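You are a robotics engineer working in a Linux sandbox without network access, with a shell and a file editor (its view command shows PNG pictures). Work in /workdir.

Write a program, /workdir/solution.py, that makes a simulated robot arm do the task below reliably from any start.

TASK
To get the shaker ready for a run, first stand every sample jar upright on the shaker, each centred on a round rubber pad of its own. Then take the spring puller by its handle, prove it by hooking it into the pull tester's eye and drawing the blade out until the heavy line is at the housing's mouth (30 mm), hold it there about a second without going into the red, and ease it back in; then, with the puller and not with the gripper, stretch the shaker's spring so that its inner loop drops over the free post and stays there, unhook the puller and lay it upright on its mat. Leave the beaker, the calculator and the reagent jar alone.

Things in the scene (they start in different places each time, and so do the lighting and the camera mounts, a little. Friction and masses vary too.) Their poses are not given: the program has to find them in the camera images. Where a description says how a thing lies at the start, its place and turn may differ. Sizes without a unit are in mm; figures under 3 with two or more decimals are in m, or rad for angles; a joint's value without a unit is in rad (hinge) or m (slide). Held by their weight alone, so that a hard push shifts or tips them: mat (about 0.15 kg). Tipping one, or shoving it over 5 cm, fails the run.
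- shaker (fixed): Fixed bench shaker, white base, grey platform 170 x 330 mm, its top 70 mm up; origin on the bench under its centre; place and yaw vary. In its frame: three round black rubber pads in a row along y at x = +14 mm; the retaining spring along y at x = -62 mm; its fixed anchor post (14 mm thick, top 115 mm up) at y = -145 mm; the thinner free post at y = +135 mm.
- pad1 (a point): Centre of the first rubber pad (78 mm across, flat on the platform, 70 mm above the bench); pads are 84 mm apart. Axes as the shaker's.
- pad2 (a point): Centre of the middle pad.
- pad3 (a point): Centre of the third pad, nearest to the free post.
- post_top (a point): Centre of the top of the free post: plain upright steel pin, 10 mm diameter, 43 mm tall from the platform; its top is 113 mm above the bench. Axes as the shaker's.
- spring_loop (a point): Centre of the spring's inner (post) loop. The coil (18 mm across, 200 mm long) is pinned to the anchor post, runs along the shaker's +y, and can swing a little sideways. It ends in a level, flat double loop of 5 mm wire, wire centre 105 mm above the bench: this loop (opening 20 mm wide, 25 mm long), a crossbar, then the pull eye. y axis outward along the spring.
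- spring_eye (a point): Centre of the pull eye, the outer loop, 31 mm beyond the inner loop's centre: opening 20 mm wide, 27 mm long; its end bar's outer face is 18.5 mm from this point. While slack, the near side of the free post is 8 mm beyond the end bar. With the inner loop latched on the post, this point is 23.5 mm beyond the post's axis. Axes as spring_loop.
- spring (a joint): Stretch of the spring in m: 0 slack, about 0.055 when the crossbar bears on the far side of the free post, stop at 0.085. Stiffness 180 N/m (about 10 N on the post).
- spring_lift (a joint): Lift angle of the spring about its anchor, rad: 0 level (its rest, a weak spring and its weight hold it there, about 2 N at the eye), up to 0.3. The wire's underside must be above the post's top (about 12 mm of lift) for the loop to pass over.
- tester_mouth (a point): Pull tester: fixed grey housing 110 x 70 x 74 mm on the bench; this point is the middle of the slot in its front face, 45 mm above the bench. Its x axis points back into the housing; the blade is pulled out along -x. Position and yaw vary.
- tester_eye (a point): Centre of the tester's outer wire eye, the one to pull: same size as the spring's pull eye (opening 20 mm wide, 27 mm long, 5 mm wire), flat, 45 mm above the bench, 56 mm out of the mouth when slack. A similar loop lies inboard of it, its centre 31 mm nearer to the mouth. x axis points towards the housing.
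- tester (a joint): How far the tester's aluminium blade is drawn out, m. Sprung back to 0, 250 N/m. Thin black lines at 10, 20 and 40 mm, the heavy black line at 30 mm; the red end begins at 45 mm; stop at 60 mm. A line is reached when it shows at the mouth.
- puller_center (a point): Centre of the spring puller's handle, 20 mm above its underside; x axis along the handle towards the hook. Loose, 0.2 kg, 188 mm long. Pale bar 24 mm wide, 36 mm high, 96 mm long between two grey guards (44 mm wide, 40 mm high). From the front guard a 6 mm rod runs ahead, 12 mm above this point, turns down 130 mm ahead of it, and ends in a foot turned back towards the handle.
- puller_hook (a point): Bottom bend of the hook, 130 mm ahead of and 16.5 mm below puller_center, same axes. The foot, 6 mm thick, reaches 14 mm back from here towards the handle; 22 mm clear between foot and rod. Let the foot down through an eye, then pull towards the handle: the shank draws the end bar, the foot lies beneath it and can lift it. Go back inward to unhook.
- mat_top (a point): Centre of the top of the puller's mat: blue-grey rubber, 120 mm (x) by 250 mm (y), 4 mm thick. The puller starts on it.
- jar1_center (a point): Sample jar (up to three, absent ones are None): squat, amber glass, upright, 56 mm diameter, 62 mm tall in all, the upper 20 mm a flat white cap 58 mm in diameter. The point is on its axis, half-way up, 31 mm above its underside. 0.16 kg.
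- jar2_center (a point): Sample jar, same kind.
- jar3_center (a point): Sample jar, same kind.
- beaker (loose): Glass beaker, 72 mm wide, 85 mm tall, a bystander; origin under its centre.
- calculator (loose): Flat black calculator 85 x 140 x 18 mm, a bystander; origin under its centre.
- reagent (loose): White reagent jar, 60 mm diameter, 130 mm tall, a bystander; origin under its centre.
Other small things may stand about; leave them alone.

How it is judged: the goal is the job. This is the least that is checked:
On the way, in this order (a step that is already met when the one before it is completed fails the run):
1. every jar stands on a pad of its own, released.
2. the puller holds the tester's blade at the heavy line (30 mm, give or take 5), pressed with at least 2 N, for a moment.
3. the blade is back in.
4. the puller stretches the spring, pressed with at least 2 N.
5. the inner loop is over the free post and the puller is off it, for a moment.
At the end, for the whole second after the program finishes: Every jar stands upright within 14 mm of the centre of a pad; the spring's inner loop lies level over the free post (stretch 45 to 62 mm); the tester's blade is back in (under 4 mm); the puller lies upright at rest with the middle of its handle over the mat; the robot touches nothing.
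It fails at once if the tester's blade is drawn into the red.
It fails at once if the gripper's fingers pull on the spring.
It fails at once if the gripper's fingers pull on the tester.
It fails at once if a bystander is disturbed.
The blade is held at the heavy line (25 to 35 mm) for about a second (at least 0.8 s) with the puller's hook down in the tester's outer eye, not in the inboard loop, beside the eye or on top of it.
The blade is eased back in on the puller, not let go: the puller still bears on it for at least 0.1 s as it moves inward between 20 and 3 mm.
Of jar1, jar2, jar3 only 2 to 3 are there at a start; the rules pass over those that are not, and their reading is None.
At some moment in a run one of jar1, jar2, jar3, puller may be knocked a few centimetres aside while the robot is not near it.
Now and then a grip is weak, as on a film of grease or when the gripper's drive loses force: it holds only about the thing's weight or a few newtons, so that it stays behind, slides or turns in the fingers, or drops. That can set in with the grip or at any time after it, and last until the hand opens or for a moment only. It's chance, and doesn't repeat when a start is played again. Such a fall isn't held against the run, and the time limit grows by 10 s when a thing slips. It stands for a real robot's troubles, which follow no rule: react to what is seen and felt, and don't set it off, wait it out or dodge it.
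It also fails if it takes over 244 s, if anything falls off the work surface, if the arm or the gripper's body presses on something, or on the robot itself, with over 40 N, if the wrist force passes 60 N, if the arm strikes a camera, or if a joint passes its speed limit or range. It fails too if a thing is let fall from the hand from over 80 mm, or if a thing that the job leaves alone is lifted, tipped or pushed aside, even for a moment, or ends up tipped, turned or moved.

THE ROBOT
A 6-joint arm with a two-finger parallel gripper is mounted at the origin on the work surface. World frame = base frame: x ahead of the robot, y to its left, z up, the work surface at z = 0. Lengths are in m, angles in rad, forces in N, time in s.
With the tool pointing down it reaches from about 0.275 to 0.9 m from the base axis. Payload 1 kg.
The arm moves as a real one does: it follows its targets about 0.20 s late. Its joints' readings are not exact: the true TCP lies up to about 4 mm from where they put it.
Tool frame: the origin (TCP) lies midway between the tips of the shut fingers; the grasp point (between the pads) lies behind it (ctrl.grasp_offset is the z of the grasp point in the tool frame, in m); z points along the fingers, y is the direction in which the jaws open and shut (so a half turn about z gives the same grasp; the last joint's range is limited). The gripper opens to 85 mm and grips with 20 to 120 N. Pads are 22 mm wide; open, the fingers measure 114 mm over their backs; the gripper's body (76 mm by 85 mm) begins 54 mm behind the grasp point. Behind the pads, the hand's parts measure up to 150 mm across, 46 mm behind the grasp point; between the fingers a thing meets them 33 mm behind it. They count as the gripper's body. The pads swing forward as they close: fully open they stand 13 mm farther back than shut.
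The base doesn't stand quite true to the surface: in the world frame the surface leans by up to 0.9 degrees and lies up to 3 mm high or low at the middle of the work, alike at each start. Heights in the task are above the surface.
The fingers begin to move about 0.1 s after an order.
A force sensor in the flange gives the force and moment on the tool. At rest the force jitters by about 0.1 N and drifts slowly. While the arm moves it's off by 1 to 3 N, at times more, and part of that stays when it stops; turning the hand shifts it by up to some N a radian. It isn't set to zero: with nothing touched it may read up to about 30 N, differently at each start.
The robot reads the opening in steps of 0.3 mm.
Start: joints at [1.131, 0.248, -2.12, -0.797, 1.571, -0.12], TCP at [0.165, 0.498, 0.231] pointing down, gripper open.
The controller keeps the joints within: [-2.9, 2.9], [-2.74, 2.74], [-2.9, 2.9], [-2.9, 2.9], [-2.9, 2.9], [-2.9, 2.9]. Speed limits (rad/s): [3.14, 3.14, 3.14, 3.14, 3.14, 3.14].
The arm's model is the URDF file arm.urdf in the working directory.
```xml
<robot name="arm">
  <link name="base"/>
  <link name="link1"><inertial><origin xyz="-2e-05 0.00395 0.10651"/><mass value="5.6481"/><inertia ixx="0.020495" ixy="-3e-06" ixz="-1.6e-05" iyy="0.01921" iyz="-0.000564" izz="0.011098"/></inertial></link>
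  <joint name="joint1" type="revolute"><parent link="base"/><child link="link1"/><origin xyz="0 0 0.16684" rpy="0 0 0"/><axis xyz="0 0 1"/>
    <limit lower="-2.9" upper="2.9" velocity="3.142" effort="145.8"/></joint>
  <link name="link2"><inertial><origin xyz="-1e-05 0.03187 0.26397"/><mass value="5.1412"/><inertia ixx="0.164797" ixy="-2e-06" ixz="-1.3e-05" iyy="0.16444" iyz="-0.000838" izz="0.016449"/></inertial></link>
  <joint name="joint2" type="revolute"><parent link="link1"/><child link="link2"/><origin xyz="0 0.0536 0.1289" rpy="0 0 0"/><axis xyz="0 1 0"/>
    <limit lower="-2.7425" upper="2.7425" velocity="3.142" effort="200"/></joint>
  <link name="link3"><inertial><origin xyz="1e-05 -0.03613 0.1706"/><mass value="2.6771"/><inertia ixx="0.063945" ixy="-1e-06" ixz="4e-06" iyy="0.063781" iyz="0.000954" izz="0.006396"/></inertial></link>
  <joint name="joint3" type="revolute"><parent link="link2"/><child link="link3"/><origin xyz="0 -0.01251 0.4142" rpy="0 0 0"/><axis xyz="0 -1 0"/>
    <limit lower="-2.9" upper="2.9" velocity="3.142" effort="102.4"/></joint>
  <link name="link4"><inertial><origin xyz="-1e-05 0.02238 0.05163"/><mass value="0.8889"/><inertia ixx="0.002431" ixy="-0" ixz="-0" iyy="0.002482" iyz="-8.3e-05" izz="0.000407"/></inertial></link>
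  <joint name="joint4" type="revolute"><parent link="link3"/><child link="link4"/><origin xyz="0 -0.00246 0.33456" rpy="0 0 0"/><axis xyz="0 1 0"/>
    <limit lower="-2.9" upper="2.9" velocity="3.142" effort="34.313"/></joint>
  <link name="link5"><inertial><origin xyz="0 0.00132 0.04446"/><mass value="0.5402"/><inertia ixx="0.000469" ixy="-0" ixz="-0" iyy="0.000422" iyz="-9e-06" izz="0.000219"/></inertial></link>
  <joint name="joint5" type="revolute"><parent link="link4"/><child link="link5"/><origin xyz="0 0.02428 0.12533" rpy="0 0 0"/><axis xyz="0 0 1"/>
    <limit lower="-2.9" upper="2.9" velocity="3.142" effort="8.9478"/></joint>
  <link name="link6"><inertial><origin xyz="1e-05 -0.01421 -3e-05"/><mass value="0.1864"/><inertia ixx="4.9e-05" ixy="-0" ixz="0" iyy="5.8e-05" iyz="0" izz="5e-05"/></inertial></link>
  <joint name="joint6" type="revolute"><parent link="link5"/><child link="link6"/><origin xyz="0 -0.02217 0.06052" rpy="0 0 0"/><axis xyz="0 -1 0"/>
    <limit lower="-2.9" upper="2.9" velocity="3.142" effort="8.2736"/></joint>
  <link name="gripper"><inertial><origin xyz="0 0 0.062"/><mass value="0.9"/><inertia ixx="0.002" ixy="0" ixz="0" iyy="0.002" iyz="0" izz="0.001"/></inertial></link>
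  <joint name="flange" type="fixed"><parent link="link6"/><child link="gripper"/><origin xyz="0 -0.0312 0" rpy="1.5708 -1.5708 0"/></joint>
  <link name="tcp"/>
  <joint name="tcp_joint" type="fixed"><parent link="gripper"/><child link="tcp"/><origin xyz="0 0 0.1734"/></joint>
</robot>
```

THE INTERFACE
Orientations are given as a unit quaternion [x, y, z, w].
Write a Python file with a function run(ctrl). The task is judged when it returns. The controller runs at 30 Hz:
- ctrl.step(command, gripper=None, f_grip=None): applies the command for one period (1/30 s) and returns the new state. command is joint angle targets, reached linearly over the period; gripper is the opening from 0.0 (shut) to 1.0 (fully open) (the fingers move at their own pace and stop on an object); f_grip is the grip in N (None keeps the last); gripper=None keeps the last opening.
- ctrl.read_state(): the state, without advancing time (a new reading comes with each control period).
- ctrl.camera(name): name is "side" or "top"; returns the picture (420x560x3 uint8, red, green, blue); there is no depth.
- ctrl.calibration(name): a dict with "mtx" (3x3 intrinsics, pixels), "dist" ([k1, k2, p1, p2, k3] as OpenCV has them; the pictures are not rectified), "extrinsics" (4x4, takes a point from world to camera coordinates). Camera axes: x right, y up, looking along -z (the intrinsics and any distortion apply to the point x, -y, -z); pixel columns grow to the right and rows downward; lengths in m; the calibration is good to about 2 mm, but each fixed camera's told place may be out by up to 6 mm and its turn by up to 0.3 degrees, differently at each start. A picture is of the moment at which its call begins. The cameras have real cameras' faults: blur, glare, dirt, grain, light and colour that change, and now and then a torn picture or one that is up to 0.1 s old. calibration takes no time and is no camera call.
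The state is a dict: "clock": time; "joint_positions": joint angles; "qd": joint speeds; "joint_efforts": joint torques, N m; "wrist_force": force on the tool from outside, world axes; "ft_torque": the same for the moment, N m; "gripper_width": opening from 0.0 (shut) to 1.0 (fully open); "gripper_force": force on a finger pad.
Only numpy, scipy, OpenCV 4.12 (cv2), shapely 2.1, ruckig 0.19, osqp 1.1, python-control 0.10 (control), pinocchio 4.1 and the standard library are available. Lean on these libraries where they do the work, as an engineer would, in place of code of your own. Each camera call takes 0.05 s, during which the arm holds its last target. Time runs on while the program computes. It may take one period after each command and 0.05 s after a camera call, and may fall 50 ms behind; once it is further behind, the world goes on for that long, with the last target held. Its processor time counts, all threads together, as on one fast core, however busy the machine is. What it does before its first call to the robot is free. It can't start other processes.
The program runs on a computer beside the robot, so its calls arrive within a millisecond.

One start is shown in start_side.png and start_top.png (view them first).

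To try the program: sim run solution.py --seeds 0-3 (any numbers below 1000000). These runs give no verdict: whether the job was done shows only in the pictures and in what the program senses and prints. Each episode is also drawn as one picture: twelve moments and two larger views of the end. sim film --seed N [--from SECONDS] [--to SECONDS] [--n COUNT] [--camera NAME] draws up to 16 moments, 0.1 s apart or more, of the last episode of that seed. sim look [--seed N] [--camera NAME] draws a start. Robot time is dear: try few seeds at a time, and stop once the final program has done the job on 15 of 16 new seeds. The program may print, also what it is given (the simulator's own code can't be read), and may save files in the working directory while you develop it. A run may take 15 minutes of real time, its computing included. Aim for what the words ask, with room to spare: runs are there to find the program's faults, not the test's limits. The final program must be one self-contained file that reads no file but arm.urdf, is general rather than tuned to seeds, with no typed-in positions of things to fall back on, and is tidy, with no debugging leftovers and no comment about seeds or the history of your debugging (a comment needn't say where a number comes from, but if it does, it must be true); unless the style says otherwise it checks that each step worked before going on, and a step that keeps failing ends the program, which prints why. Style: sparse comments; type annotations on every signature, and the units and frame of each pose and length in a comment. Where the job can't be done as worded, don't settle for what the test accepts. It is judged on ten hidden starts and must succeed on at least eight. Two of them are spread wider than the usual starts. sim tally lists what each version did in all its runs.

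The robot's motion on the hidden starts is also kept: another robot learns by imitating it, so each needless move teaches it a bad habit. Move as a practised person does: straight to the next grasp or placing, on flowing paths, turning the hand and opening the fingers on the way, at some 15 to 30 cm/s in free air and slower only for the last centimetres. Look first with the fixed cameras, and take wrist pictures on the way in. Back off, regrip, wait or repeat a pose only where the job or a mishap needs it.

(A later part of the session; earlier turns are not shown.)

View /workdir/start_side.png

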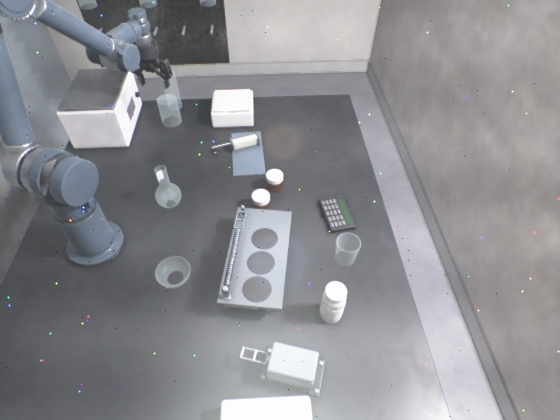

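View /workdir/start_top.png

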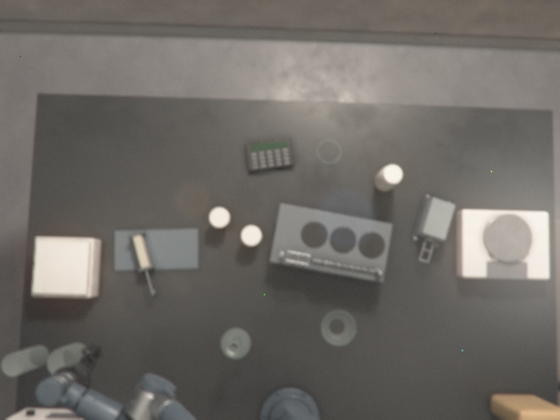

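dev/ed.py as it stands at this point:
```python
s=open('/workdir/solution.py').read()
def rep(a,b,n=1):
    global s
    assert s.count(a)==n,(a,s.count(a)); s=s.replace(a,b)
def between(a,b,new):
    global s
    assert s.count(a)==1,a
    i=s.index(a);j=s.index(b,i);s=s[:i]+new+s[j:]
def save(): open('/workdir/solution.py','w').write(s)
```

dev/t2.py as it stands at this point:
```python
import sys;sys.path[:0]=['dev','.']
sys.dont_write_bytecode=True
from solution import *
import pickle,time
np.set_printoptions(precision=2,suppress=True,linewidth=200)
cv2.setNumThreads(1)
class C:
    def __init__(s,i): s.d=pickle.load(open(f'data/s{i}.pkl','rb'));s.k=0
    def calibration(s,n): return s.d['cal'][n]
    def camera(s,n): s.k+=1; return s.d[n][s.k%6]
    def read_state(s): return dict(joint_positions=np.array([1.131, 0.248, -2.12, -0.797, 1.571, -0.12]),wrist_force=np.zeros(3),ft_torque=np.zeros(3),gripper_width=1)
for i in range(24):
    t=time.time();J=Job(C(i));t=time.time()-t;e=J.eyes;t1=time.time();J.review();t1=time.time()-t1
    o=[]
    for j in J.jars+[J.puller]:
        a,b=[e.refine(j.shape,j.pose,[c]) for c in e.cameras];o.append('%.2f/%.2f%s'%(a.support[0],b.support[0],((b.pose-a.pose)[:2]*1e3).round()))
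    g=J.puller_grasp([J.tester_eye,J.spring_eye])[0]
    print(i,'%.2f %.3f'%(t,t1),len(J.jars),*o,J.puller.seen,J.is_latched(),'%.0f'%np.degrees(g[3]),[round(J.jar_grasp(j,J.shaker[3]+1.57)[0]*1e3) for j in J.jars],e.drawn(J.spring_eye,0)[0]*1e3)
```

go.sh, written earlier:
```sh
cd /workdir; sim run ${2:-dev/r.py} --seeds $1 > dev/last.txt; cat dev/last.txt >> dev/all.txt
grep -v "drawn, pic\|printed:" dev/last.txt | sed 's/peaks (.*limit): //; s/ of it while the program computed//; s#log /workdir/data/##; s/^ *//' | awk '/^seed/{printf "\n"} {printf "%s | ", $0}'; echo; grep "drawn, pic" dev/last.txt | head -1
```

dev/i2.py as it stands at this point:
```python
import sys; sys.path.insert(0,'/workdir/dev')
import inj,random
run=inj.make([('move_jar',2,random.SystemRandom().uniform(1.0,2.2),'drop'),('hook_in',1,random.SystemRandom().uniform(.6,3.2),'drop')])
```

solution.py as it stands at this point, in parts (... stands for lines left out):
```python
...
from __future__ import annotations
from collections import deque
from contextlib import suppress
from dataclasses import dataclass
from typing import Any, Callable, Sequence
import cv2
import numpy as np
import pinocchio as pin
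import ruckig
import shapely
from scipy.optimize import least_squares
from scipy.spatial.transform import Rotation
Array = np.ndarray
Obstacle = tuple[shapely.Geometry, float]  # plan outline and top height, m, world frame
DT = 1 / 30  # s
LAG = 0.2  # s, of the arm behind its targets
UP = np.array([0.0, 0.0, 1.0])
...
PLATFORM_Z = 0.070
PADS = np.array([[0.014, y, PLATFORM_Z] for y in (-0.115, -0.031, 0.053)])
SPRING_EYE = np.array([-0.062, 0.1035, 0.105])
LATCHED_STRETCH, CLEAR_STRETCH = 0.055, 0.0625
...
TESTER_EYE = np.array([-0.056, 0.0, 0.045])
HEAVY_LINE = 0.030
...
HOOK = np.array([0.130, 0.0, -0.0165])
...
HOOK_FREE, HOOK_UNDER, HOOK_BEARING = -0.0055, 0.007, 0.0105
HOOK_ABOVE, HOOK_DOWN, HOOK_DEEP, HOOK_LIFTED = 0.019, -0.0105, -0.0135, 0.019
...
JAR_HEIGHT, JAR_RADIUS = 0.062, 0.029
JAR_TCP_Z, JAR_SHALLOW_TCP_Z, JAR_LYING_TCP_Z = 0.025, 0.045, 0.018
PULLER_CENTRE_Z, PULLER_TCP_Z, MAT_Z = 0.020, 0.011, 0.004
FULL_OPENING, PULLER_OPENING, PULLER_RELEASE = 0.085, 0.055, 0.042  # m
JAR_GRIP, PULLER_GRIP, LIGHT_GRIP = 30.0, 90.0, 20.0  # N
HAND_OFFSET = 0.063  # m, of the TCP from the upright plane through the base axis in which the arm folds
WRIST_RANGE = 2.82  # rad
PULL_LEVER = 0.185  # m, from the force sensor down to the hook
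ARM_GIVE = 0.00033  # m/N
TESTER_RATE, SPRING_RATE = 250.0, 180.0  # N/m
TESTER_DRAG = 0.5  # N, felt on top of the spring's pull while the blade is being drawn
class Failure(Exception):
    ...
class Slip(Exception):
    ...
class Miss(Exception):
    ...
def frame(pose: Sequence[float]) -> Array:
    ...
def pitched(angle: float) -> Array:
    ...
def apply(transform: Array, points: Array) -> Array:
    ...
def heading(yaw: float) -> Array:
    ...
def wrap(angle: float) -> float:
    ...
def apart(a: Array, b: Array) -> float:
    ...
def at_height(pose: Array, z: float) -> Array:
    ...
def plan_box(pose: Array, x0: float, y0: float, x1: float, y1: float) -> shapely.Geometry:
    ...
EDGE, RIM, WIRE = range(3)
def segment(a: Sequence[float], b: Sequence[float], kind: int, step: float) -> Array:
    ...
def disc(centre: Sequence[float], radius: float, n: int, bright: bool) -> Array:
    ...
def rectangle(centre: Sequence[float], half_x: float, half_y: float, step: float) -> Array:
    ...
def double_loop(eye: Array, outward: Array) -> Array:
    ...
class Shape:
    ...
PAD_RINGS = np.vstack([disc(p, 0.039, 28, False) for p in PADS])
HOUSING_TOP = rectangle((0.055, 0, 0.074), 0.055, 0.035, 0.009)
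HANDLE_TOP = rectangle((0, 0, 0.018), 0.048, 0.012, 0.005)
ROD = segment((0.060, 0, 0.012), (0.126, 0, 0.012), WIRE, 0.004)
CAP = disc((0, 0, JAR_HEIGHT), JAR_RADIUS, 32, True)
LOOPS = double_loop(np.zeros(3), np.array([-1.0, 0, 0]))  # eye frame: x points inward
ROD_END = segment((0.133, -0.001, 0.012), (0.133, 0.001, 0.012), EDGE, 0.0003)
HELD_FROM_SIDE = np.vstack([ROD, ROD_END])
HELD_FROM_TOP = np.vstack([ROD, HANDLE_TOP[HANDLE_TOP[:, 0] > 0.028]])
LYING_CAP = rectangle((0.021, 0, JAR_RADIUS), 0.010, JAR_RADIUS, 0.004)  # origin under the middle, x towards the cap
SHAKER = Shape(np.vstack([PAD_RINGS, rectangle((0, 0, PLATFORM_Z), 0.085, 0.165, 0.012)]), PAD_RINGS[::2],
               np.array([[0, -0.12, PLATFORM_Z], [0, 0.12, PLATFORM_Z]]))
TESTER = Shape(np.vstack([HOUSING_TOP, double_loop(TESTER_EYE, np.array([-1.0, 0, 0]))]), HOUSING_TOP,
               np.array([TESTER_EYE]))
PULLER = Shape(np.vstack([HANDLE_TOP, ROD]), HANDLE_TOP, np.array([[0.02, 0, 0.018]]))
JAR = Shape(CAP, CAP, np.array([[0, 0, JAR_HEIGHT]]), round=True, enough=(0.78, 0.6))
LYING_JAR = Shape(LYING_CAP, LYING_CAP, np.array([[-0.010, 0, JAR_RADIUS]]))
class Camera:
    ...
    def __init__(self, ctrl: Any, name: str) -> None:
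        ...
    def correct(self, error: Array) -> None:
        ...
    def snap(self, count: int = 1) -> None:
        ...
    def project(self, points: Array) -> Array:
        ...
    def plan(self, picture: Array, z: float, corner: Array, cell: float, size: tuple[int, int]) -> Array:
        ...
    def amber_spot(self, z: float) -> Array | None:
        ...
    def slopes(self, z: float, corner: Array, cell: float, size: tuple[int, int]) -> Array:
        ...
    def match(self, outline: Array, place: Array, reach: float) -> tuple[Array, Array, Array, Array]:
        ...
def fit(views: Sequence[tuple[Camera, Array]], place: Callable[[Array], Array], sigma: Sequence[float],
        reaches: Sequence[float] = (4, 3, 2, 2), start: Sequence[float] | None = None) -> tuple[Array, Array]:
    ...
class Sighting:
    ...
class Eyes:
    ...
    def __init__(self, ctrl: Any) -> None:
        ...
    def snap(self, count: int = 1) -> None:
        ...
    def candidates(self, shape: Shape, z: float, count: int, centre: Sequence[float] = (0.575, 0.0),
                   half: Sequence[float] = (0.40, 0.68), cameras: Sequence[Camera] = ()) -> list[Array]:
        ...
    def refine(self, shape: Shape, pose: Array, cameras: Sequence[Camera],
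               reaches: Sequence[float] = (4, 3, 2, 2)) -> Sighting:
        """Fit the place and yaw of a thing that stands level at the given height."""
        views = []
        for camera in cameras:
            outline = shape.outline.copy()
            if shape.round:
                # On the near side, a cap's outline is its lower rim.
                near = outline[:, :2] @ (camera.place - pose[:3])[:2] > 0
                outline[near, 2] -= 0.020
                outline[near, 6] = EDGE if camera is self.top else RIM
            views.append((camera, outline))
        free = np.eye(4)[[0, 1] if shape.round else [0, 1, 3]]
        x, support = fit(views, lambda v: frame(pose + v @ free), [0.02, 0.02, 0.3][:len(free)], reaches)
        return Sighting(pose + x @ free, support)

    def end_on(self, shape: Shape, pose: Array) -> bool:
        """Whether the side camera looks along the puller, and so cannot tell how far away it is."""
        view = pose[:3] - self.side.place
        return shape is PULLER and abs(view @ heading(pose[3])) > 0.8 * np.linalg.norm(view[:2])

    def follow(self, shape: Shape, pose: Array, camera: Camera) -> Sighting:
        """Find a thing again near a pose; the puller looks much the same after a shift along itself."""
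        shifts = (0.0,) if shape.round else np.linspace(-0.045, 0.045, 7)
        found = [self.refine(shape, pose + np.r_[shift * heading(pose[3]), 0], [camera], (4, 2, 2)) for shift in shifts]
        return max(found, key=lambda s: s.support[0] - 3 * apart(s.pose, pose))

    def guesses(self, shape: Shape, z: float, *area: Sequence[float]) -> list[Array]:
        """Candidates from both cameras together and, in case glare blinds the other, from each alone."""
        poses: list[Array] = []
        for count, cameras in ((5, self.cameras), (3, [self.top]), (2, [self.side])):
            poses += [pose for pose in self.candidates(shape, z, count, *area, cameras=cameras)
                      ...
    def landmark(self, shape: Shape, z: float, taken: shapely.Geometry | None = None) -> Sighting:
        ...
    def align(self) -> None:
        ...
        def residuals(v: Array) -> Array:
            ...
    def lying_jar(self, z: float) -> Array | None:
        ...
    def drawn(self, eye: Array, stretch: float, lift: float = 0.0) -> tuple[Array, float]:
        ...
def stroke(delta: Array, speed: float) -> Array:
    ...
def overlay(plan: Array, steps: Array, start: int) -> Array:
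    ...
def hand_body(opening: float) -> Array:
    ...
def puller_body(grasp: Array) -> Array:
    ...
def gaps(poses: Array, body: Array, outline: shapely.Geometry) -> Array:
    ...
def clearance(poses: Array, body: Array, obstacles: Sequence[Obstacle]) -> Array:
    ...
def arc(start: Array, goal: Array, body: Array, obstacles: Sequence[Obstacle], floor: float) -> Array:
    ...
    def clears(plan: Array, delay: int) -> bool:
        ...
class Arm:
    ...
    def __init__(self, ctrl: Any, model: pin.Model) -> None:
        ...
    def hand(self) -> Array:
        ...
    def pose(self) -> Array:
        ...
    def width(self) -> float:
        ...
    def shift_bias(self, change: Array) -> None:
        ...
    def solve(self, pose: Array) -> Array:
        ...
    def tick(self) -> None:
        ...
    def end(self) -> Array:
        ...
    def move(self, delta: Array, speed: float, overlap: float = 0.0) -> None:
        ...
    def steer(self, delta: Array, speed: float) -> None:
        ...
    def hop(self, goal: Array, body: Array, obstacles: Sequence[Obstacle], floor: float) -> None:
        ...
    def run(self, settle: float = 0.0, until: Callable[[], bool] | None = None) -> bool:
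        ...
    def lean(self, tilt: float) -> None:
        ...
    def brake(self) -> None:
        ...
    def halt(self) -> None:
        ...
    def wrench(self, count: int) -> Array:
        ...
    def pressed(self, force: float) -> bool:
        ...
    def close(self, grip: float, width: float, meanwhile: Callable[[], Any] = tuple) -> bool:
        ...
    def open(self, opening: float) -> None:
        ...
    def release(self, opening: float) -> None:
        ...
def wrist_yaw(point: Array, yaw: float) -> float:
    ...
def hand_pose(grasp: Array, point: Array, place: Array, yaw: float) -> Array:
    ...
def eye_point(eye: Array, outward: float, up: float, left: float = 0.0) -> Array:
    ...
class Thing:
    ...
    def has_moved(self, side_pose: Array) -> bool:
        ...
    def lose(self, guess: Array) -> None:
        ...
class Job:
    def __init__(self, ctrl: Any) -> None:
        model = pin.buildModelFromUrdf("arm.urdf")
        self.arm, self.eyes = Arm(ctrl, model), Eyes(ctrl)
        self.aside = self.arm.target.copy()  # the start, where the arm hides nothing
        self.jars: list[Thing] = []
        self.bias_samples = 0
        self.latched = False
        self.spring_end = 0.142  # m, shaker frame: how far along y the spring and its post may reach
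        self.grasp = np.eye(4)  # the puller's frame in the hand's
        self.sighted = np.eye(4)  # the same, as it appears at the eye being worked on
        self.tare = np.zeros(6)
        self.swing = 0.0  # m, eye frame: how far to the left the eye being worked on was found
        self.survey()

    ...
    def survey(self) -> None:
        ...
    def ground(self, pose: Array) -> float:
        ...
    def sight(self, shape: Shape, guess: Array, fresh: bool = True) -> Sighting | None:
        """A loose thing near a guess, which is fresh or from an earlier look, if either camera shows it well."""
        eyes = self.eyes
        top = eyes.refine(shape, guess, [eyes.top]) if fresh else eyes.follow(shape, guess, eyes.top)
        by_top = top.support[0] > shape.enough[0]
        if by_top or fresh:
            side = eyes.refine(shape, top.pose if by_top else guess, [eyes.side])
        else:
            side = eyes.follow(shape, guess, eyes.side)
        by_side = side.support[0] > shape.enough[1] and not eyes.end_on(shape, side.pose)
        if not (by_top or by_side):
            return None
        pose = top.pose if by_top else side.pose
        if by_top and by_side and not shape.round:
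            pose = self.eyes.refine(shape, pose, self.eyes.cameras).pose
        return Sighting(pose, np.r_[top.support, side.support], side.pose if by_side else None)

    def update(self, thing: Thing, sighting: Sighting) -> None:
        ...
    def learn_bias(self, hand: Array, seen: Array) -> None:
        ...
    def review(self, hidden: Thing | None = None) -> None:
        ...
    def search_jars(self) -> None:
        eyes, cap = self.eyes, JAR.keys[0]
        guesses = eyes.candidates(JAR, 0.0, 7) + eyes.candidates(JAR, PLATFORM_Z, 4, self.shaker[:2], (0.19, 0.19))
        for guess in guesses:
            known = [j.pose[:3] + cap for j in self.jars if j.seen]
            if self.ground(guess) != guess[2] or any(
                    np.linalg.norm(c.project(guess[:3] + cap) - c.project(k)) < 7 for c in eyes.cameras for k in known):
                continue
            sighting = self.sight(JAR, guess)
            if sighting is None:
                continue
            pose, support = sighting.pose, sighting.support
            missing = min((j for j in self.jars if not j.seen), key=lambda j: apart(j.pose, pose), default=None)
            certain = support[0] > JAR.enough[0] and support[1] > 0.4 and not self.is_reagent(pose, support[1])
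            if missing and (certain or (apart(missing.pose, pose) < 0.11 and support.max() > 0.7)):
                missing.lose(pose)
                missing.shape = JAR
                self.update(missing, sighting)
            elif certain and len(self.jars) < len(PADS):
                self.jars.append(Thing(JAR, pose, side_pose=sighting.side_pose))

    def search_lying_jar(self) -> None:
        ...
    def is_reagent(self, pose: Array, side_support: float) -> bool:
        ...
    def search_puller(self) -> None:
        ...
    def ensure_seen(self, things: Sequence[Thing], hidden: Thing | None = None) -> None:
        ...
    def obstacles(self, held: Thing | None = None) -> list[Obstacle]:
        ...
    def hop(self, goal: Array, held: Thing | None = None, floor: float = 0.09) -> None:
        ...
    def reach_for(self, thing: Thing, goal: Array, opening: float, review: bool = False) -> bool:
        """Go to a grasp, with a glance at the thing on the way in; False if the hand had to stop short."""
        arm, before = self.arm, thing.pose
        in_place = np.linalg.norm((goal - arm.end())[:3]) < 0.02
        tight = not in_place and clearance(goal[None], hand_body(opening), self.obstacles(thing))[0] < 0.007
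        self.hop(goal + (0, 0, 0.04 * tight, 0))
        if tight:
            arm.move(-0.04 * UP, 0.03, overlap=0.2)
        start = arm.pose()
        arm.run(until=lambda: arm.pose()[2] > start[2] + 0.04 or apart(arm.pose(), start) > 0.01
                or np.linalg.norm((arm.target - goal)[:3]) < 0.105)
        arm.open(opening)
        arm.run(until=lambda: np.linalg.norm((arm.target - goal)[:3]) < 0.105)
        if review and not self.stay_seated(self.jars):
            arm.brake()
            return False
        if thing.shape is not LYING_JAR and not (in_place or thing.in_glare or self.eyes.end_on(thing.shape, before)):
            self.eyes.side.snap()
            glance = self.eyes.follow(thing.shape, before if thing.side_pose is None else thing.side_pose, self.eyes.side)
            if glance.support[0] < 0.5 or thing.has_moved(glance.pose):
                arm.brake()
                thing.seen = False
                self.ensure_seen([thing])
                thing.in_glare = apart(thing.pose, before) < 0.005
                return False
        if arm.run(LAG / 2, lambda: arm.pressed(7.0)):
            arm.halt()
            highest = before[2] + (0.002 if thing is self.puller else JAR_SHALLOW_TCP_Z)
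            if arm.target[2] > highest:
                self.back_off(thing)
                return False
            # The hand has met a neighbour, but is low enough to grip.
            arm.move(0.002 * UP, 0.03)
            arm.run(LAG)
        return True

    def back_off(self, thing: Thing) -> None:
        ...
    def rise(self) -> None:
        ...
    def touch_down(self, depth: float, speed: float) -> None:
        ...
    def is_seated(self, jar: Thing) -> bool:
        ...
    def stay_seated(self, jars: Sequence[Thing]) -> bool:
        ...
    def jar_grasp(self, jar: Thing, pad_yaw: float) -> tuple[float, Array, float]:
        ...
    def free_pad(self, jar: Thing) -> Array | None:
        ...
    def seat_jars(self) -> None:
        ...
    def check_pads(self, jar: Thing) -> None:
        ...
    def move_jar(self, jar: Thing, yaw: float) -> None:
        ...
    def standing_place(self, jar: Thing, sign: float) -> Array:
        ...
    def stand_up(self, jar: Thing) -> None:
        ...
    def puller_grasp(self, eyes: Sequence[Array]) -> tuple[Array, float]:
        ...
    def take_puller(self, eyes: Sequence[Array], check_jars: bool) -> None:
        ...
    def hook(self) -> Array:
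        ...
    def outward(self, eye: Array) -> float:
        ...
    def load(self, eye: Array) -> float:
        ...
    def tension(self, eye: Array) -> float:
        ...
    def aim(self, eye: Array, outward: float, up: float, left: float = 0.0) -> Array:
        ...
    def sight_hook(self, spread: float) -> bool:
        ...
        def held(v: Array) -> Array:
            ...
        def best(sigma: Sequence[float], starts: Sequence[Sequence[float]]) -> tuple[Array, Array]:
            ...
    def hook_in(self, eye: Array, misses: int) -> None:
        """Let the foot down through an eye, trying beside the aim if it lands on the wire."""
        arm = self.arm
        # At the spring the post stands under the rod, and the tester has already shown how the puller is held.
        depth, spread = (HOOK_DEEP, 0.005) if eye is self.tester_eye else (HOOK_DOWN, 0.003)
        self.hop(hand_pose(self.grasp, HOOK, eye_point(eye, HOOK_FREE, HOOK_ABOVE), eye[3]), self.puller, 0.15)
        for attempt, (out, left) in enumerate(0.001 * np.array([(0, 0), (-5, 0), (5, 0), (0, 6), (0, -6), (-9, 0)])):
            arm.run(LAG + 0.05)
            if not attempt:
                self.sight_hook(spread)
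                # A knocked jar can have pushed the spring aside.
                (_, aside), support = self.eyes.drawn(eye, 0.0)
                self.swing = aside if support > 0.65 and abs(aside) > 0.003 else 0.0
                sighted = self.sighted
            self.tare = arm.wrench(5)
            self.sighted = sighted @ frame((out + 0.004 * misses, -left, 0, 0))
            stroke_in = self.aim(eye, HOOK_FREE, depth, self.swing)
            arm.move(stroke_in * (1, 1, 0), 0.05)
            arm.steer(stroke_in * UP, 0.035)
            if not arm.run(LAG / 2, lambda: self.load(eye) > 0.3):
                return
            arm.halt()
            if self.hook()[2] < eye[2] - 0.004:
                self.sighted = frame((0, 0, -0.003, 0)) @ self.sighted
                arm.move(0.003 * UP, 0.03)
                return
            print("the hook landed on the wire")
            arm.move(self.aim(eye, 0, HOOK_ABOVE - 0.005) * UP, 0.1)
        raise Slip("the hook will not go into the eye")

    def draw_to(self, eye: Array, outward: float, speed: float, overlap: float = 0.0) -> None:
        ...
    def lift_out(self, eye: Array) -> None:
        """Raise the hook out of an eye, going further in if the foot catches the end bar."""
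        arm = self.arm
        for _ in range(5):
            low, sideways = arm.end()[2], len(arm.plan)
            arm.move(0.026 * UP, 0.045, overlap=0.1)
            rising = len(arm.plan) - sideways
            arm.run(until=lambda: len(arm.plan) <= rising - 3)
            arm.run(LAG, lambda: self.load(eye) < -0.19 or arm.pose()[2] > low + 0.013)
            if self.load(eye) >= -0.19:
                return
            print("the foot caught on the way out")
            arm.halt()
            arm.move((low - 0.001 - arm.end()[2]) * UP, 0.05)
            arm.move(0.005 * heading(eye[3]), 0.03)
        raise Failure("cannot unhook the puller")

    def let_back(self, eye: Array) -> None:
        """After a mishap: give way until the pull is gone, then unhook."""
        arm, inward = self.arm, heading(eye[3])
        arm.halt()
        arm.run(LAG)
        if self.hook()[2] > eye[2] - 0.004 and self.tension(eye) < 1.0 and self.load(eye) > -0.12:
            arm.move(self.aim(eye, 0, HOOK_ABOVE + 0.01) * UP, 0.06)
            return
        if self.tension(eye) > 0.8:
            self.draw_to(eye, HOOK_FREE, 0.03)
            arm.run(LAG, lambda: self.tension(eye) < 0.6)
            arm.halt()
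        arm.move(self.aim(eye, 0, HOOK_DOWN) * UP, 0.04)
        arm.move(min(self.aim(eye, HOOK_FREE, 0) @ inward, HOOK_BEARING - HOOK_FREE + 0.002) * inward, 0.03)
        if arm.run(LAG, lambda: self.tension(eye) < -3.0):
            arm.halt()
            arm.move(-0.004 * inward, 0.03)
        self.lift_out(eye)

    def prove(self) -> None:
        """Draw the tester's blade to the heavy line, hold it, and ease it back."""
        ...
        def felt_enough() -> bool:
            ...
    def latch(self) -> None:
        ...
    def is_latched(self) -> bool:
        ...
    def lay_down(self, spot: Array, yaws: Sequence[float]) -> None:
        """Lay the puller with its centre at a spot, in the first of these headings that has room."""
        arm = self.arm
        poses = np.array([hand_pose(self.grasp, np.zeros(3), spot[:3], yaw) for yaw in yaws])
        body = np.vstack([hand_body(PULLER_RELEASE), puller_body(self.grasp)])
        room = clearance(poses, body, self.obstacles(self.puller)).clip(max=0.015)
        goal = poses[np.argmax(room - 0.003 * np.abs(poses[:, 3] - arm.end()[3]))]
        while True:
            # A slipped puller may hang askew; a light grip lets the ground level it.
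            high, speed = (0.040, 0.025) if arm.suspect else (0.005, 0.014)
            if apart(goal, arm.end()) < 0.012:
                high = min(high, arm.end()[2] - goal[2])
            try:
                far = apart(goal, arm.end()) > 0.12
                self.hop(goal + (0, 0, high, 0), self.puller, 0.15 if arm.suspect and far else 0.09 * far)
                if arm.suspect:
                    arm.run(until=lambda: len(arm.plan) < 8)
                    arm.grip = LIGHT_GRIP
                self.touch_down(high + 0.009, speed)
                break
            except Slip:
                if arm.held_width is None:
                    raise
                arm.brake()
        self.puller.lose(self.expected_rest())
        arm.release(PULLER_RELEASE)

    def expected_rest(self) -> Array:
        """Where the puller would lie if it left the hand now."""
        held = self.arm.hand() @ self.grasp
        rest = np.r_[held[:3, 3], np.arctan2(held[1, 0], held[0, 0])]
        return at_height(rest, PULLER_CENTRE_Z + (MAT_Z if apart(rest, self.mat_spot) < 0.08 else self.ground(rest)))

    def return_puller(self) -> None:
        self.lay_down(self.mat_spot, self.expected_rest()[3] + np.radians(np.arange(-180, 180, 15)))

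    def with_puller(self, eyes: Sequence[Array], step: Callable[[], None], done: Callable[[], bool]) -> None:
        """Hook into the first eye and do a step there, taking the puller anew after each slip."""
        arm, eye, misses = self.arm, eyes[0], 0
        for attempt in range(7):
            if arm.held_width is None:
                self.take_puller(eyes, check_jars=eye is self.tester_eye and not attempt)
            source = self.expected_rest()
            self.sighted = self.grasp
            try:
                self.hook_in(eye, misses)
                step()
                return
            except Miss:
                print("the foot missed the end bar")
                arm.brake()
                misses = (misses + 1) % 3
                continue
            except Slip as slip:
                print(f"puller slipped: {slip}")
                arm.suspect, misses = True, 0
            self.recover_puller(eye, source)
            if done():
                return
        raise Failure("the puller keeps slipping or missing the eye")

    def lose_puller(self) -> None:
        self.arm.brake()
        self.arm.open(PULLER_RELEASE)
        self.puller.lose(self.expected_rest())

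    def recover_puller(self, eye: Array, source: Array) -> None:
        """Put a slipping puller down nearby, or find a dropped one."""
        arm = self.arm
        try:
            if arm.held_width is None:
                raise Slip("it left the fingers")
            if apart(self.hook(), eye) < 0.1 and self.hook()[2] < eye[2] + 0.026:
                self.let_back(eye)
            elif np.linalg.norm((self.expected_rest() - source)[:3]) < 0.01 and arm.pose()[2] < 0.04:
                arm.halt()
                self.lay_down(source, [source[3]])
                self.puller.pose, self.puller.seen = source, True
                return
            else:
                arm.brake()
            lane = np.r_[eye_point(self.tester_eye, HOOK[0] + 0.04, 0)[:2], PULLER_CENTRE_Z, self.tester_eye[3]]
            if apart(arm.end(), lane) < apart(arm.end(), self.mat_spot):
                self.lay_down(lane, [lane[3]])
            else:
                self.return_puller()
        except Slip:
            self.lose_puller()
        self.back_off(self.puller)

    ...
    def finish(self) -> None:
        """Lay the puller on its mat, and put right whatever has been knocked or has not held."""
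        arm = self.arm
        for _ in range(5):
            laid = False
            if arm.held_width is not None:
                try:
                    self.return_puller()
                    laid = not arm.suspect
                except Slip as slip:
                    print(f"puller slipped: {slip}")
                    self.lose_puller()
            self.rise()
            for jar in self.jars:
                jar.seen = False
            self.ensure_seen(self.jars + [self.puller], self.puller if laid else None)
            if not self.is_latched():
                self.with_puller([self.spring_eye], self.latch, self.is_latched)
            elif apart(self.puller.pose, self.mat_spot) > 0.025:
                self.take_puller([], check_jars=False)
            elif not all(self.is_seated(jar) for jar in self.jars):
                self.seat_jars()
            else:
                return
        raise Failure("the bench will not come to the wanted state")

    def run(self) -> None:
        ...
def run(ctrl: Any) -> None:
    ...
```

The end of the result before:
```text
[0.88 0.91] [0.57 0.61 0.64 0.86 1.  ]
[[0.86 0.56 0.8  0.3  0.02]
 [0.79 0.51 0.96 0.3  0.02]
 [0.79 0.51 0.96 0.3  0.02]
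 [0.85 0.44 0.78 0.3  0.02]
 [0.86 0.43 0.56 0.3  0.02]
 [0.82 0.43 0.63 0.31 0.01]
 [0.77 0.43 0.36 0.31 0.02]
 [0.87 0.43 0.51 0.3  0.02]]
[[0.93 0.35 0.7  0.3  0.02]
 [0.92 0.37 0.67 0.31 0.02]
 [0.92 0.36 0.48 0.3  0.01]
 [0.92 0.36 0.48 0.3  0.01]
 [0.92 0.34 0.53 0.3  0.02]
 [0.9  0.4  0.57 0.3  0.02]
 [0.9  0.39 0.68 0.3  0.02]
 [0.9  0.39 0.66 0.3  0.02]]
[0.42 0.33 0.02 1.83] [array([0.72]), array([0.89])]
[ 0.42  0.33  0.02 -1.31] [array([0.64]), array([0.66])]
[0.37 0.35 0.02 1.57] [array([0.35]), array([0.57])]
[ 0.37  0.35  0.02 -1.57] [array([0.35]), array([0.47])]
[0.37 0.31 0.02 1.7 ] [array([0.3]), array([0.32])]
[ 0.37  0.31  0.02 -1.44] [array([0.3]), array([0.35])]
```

```bash
cd /workdir; python3 - <<'E'
import sys;sys.path.insert(0,'dev');sys.dont_write_bytecode=True
from ed import *
between('''        views = []
        for camera in cameras:''',"    def end_on(",'''        free = np.eye(4)[[0, 1] if shape.round else [0, 1, 3]]
        outlines = [shape.outline]
        if shape.round:
            # On the near side a cap ends at its lower rim or, if its flank is in shade, at its upper one.
            near = CAP[:, :2] @ (cameras[0].place - pose[:3])[:2] > 0
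            lower = CAP - np.outer(near, [0, 0, 0.020, 0, 0, 0, 0])
            lower[near, 6] = EDGE if cameras[0] is self.top else RIM
            outlines = [lower] if cameras[0] is self.top else [lower, CAP]
        fits = [fit([(c, outline) for c in cameras], lambda v: frame(pose + v @ free), [0.02, 0.02, 0.3][:len(free)],
                    reaches) for outline in outlines]
        x, support = max(fits, key=lambda f: f[1].sum() - 10 * np.linalg.norm(f[0][:2]))
        return Sighting(pose + x @ free, support)

    def whiteness(self, pose: Array) -> float:
        """Grey level of the darker parts of a supposed cap, in the top camera."""
        inside = np.vstack([CAP[::4, :3] * (k, k, 1) for k in (0.3, 0.6)])
        pixels = self.top.project(apply(frame(pose), inside)).astype(np.float32)
        return float(np.percentile(cv2.remap(self.top.grey, pixels[None], None, cv2.INTER_LINEAR), 25))

''')
rep('''        by_side = side.support[0] > shape.enough[1] and not eyes.end_on(shape, side.pose)
        if not (by_top or by_side):
            return None
        pose = top.pose if by_top else side.pose
        if by_top and by_side and not shape.round:
            pose = self.eyes.refine(shape, pose, self.eyes.cameras).pose
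''','''        by_side = side.support[0] > shape.enough[1] and not eyes.end_on(shape, side.pose)
        by_both = shape is PULLER and min(top.support[0], side.support[0]) > 0.6 and apart(top.pose, side.pose) < 0.012
        if not (by_top or by_side or by_both):
            return None
        pose = eyes.refine(shape, top.pose, eyes.cameras).pose if by_both else top.pose if by_top else side.pose
''')
rep('''        for guess in guesses:
            known =''','''        if not self.jars:
            self.white = max(eyes.whiteness(eyes.refine(JAR, guess, [eyes.top]).pose) for guess in guesses)
        for guess in guesses:
            known =''')
rep('''            certain = support[0] > JAR.enough[0] and support[1] > 0.4 and not self.is_reagent(pose, support[1])
            if missing and (certain or (apart(missing.pose, pose) < 0.11 and support.max() > 0.7)):
''','''            by_top, whiteness = support[0] > JAR.enough[0], eyes.whiteness(pose) / self.white
            certain = by_top and whiteness > 0.72 and support[1] > 0.3 and not self.is_reagent(pose, support[1])
            likely = whiteness > 0.55 if by_top else support[1] > 0.75
            if missing and (certain or (likely and apart(missing.pose, pose) < 0.11)):
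''')
rep("        self.bias_samples = 0\n","        self.white = 255.0  # grey level of a cap in the top camera\n        self.bias_samples = 0\n")
rep("        self.latched = False\n","        self.hooked = self.latched = False\n")
rep('''            if not arm.run(LAG / 2, lambda: self.load(eye) > 0.3):
                return
''','''            self.hooked = True
            if not arm.run(LAG / 2, lambda: self.load(eye) > 0.3):
                return
''')
rep('''            print("the hook landed on the wire")
''','''            print("the hook landed on the wire")
            self.hooked = False
''')
rep('''            if self.load(eye) >= -0.19:
                return
''','''            if self.load(eye) >= -0.19:
                self.hooked = False
                return
''')
rep('''                arm.brake()
                misses = (misses + 1) % 3
''','''                arm.brake()
                self.hooked, misses = False, (misses + 1) % 3
''')
between("        if self.hook()[2] > eye[2] - 0.004 and self.tension","        if arm.run(LAG, lambda: self.tension(eye) < -3.0)",'''        if self.tension(eye) > 0.8:
            self.draw_to(eye, HOOK_FREE, 0.03)
            arm.run(LAG, lambda: self.tension(eye) < 0.6)
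            arm.halt()
        room = min(self.aim(eye, HOOK_FREE, 0) @ inward, HOOK_BEARING - HOOK_FREE)
        if self.hook()[2] > eye[2] and room > 0.005:
            # Take the foot back from over the post before lowering the spring.
            arm.move(0.004 * inward, 0.03)
            room -= 0.004
        if room > 0.002:
            arm.move(self.aim(eye, 0, HOOK_DOWN) * UP, 0.04)
            arm.move(room * inward, 0.03)
''')
rep('''            if apart(self.hook(), eye) < 0.1 and self.hook()[2] < eye[2] + 0.026:
                self.let_back(eye)
''','''            if self.hooked:
                self.let_back(eye)
''')
rep('''            else:
                self.return_puller()
        except Slip:
            self.lose_puller()
''','''            else:
                # Side on to the side camera, which has to find it again under the hand.
                turns = np.radians([-20, 0, 20])
                self.lay_down(self.mat_spot, self.mat_spot[3] + np.r_[turns, turns + np.pi])
        except Slip:
            self.lose_puller()
''')
rep('''    def lose_puller(self) -> None:
''','''    def lose_puller(self) -> None:
        self.hooked = False
''')
between("    def return_puller(","    def with_puller(","")
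rep("                    self.return_puller()\n","                    self.lay_down(self.mat_spot, self.expected_rest()[3] + np.radians(np.arange(-180, 180, 15)))\n")
rep('"""Lay the puller with its centre at a spot, in the first of these headings that has room."""','"""Lay the puller with its centre at a spot, in the nearest of these headings that has room."""')
save()
E
python3 dev/t2.py | awk '{print $1,$2,$3,$4}' | tr '\n' ';'; sh dev/go.sh 40,41 dev/i1.py
sed -i "s/,('hook_in',1,random.*drop')\]/]/; s/uniform(1.0,2.2)/uniform(1.4,2.0)/" dev/i2.py; sh dev/go.sh 42,46,47 dev/i2.py
```

```text
0 0.54 0.043 3;1 0.50 0.045 2;2 0.48 0.044 3;3 0.49 0.053 3;4 0.49 0.044 3;5 0.55 0.049 3;6 0.55 0.050 2;7 0.50 0.049 3;8 0.50 0.045 3;9 0.54 0.054 3;10 0.50 0.045 3;11 0.49 0.034 3;12 0.49 0.047 3;13 0.56 0.054 3;14 0.51 0.054 3;15 0.51 0.042 2;16 0.50 0.055 3;17 0.53 0.049 3;18 0.53 0.049 3;19 0.50 0.046 3;20 0.51 0.045 2;21 0.49 0.051 3;22 0.50 0.049 2;23 0.54 0.052 3;
seed 40: stopped at 117.38 s: the force at the wrist passed 60 N (117.38 s, 0.57 s) | {'wrist_N': 60.4, 'joint_speed': 0.78} | 0 survey 3j | 21 reach_ stopped short [ 416.8  331.6   24.  2942.4] | 30 take_p bias [0.9 3.  0. ] yaw 169 | INJECT hook_in 1.3 weak 31.4 | puller slipped: the grip weakened | 31.5 recover_puller | 35.0 back_off | 38 take_p bias [-0.   1.6  0. ] yaw 149 | puller slipped: the grip weakened | 38.2 recover_puller | 39 take_p bias [-0.2  1.2  0. ] yaw 149 | INJECT hook_in 3.0 weak 41.3 | puller slipped: the grip weakened | 41.3 recover_puller | 45.2 back_off | 48 take_p bias [-0.3  1.3  0. ] yaw 9 | puller slipped: the grip weakened | 52.0 recover_puller | 55.1 back_off | 58 take_p bias [-0.4  0.8  0. ] yaw -20 | 60 sight_ True [-3.6  0.3 -1. ] | INJECT prove 1.2 weak 62.8 | puller slipped: the grip weakened | 62.8 recover_puller | 62.8 let_back | 69.3 back_off | 72 take_p bias [-0.4  0.9  0. ] yaw -22 | 74 sight_ True [-2.5  0.5 -0.8] | 77 drawn exp 29.9 -> [29.2 -0.1] 0.87 err 1.4 | INJECT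 lift_out 2.5 weak 82.2 | puller slipped: the grip weakened | 82.2 recover_puller | 85.8 back_off | 89 take_p bias [-0.2  1.3  0. ] yaw -31 | 91 sight_ True [-0.9 -0.2  3.8] | INJECT latch 2.0 weak 94.8 | puller slipped: the grip weakened | 94.8 recover_puller | 94.8 let_back | 103.2 back_off | 106 take_p bias [-0.1  1.6  0. ] yaw -31 | 109 sight_ True [-0.   0.1  3.6] | puller slipped: the grip weakened | 111.1 recover_puller | 111.1 let_back | INJECT latch 3.3 weak 113.5 | 115.0 back_off | r25015040.pkl | 
seed 41: ran (105.83 s, 0.6 s) | {'wrist_N': 17.4, 'joint_speed': 0.54} | 0 survey 2j | jar slipped: the grip weakened | 16 take_p bias [-2.1  3.6  0. ] yaw 22 | INJECT hook_in 1.3 weak 17.3 | puller slipped: the grip weakened | 17.3 recover_puller | 20.8 back_off | 26 take_p bias [-2.1  4.   0. ] yaw 182 | puller slipped: the grip weakened | 25.8 recover_puller | 27 take_p bias [-2.   3.1  0. ] yaw 182 | INJECT hook_in 3.0 weak 28.7 | puller slipped: the grip weakened | 28.8 recover_puller | 32.7 back_off | 36 take_p bias [-2.9  4.1  0. ] yaw 42 | 40 sight_ True [ 0.3 -1.7  2.5] | INJECT prove 1.2 weak 42.7 | puller slipped: the grip weakened | 42.7 recover_puller | 42.7 let_back | 49.4 back_off | 53 take_p bias [-3.3  3.   0. ] yaw -21 | 54 sight_ True [ 0.3  0.2 -1.4] | 57 drawn exp 29.7 -> [29.4 -0.2] 0.93 err 1.4 | INJECT lift_out 2.5 weak 62.3 | puller slipped: the grip weakened | 62.3 recover_puller | 66.1 back_off | 69 take_p bias [-2.1  2.3  0. ] yaw -124 | 71 sight_ True [-6.1  1.5  1.5] | INJECT latch 2.0 weak 75.0 | puller slipped: the grip weakened | 75.0 recover_puller | 75.0 let_back | 83.3 back_off | 86 take_p bias [-2.2  2.4  0. ] yaw -124 | puller slipped: the grip weakened | 86.6 recover_puller | 88 take_p bias [-2.2  2.4  0. ] yaw -124 | 90 sight_ True [-9.7  1.3  1.3] | 95 drawn exp 60.5 -> [59.7  0.7] 0.79 err 0.8 | INJECT latch 3.3 weak 95.2 | puller slipped: the grip weakened | 95.2 recover_puller | 95.2 let_back | 102.7 back_off | 104 finish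 jars off [1.6, 2.8] puller off 0.4 | done | r24999212.pkl | 2 run | 
seed 40 drawn, picture: /workdir/pics/film_88_40.png

seed 42: ran (78.18 s, 0.68 s) | {'wrist_N': 35.53, 'joint_speed': 0.44} | 0 survey 3j | INJECT move_jar 1.9110126556407572 drop 12.6 | 13.3 glance jar 0.30 5 | 14 reach_ stopped short [ 587.6 -123.8   70.     0. ] | jar slipped: the grip weakened | 27 take_p bias [5.8 2.6 0. ] yaw 173 | 31 sight_ True [-4.1 -1.4  1.7] | 34 drawn exp 29.8 -> [29.8 -0. ] 0.92 err 0.9 | 40 sight_ True [-3.9 -0.6  1.8] | 45 drawn exp 60.6 -> [60.   0.3] 0.83 err 0.6 | a jar lies on its side | 69.8 back_off | 77 finish jars off [0.2, 3.5, 8.3] puller off 4.6 | done | r25095118.pkl | 
seed 46: ran (41.11 s, 0.46 s) | {'wrist_N': 14.55, 'joint_speed': 0.48} | 0 survey 2j | jar slipped: the grip weakened | INJECT move_jar 1.8499911558243602 drop 11.3 | jar slipped: the grip weakened | 13.6 glance puller 0.74 17 | 15 take_p bias [-0.6  3.1  0. ] yaw 11 | 19 sight_ True [12.7 -0.8  1.8] | 22 drawn exp 29.9 -> [29.2  0. ] 0.81 err 1.5 | 29 sight_ True [0.9 2.6 1. ] | 33 drawn exp 60.8 -> [66.4  0.1] 0.60 err -5.6 | 40 finish jars off [2.8, 4.1] puller off 0.7 | done | r25060612.pkl | 
seed 47: ran (73.13 s, 0.64 s) | {'wrist_N': 15.26, 'joint_speed': 0.45} | 0 survey 3j | INJECT move_jar 1.5156050049868934 drop 11.8 | jar slipped: the grip weakened | jar slipped: it left the fingers | 12.3 back_off | 14.3 glance jar 0.81 5 | 25.0 glance puller 0.90 5 | 26 take_p bias [1.7 7.1 0. ] yaw 180 | 30 sight_ True [ 3.4 -2.2  1.7] | 34 drawn exp 30.0 -> [29.9 -0.1] 0.93 err 1.6 | 40 sight_ True [-2.4  1.7  0.4] | 44 drawn exp 60.7 -> [61.3  1.3] 0.80 err -0.6 | a jar lies on its side | 64.6 back_off | 72 finish jars off [0.5, 0.3, 3.8] puller off 2.7 | done | r25088678.pkl | 3 run | 
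seed 42 drawn, picture: /workdir/pics/film_91_42.png
```

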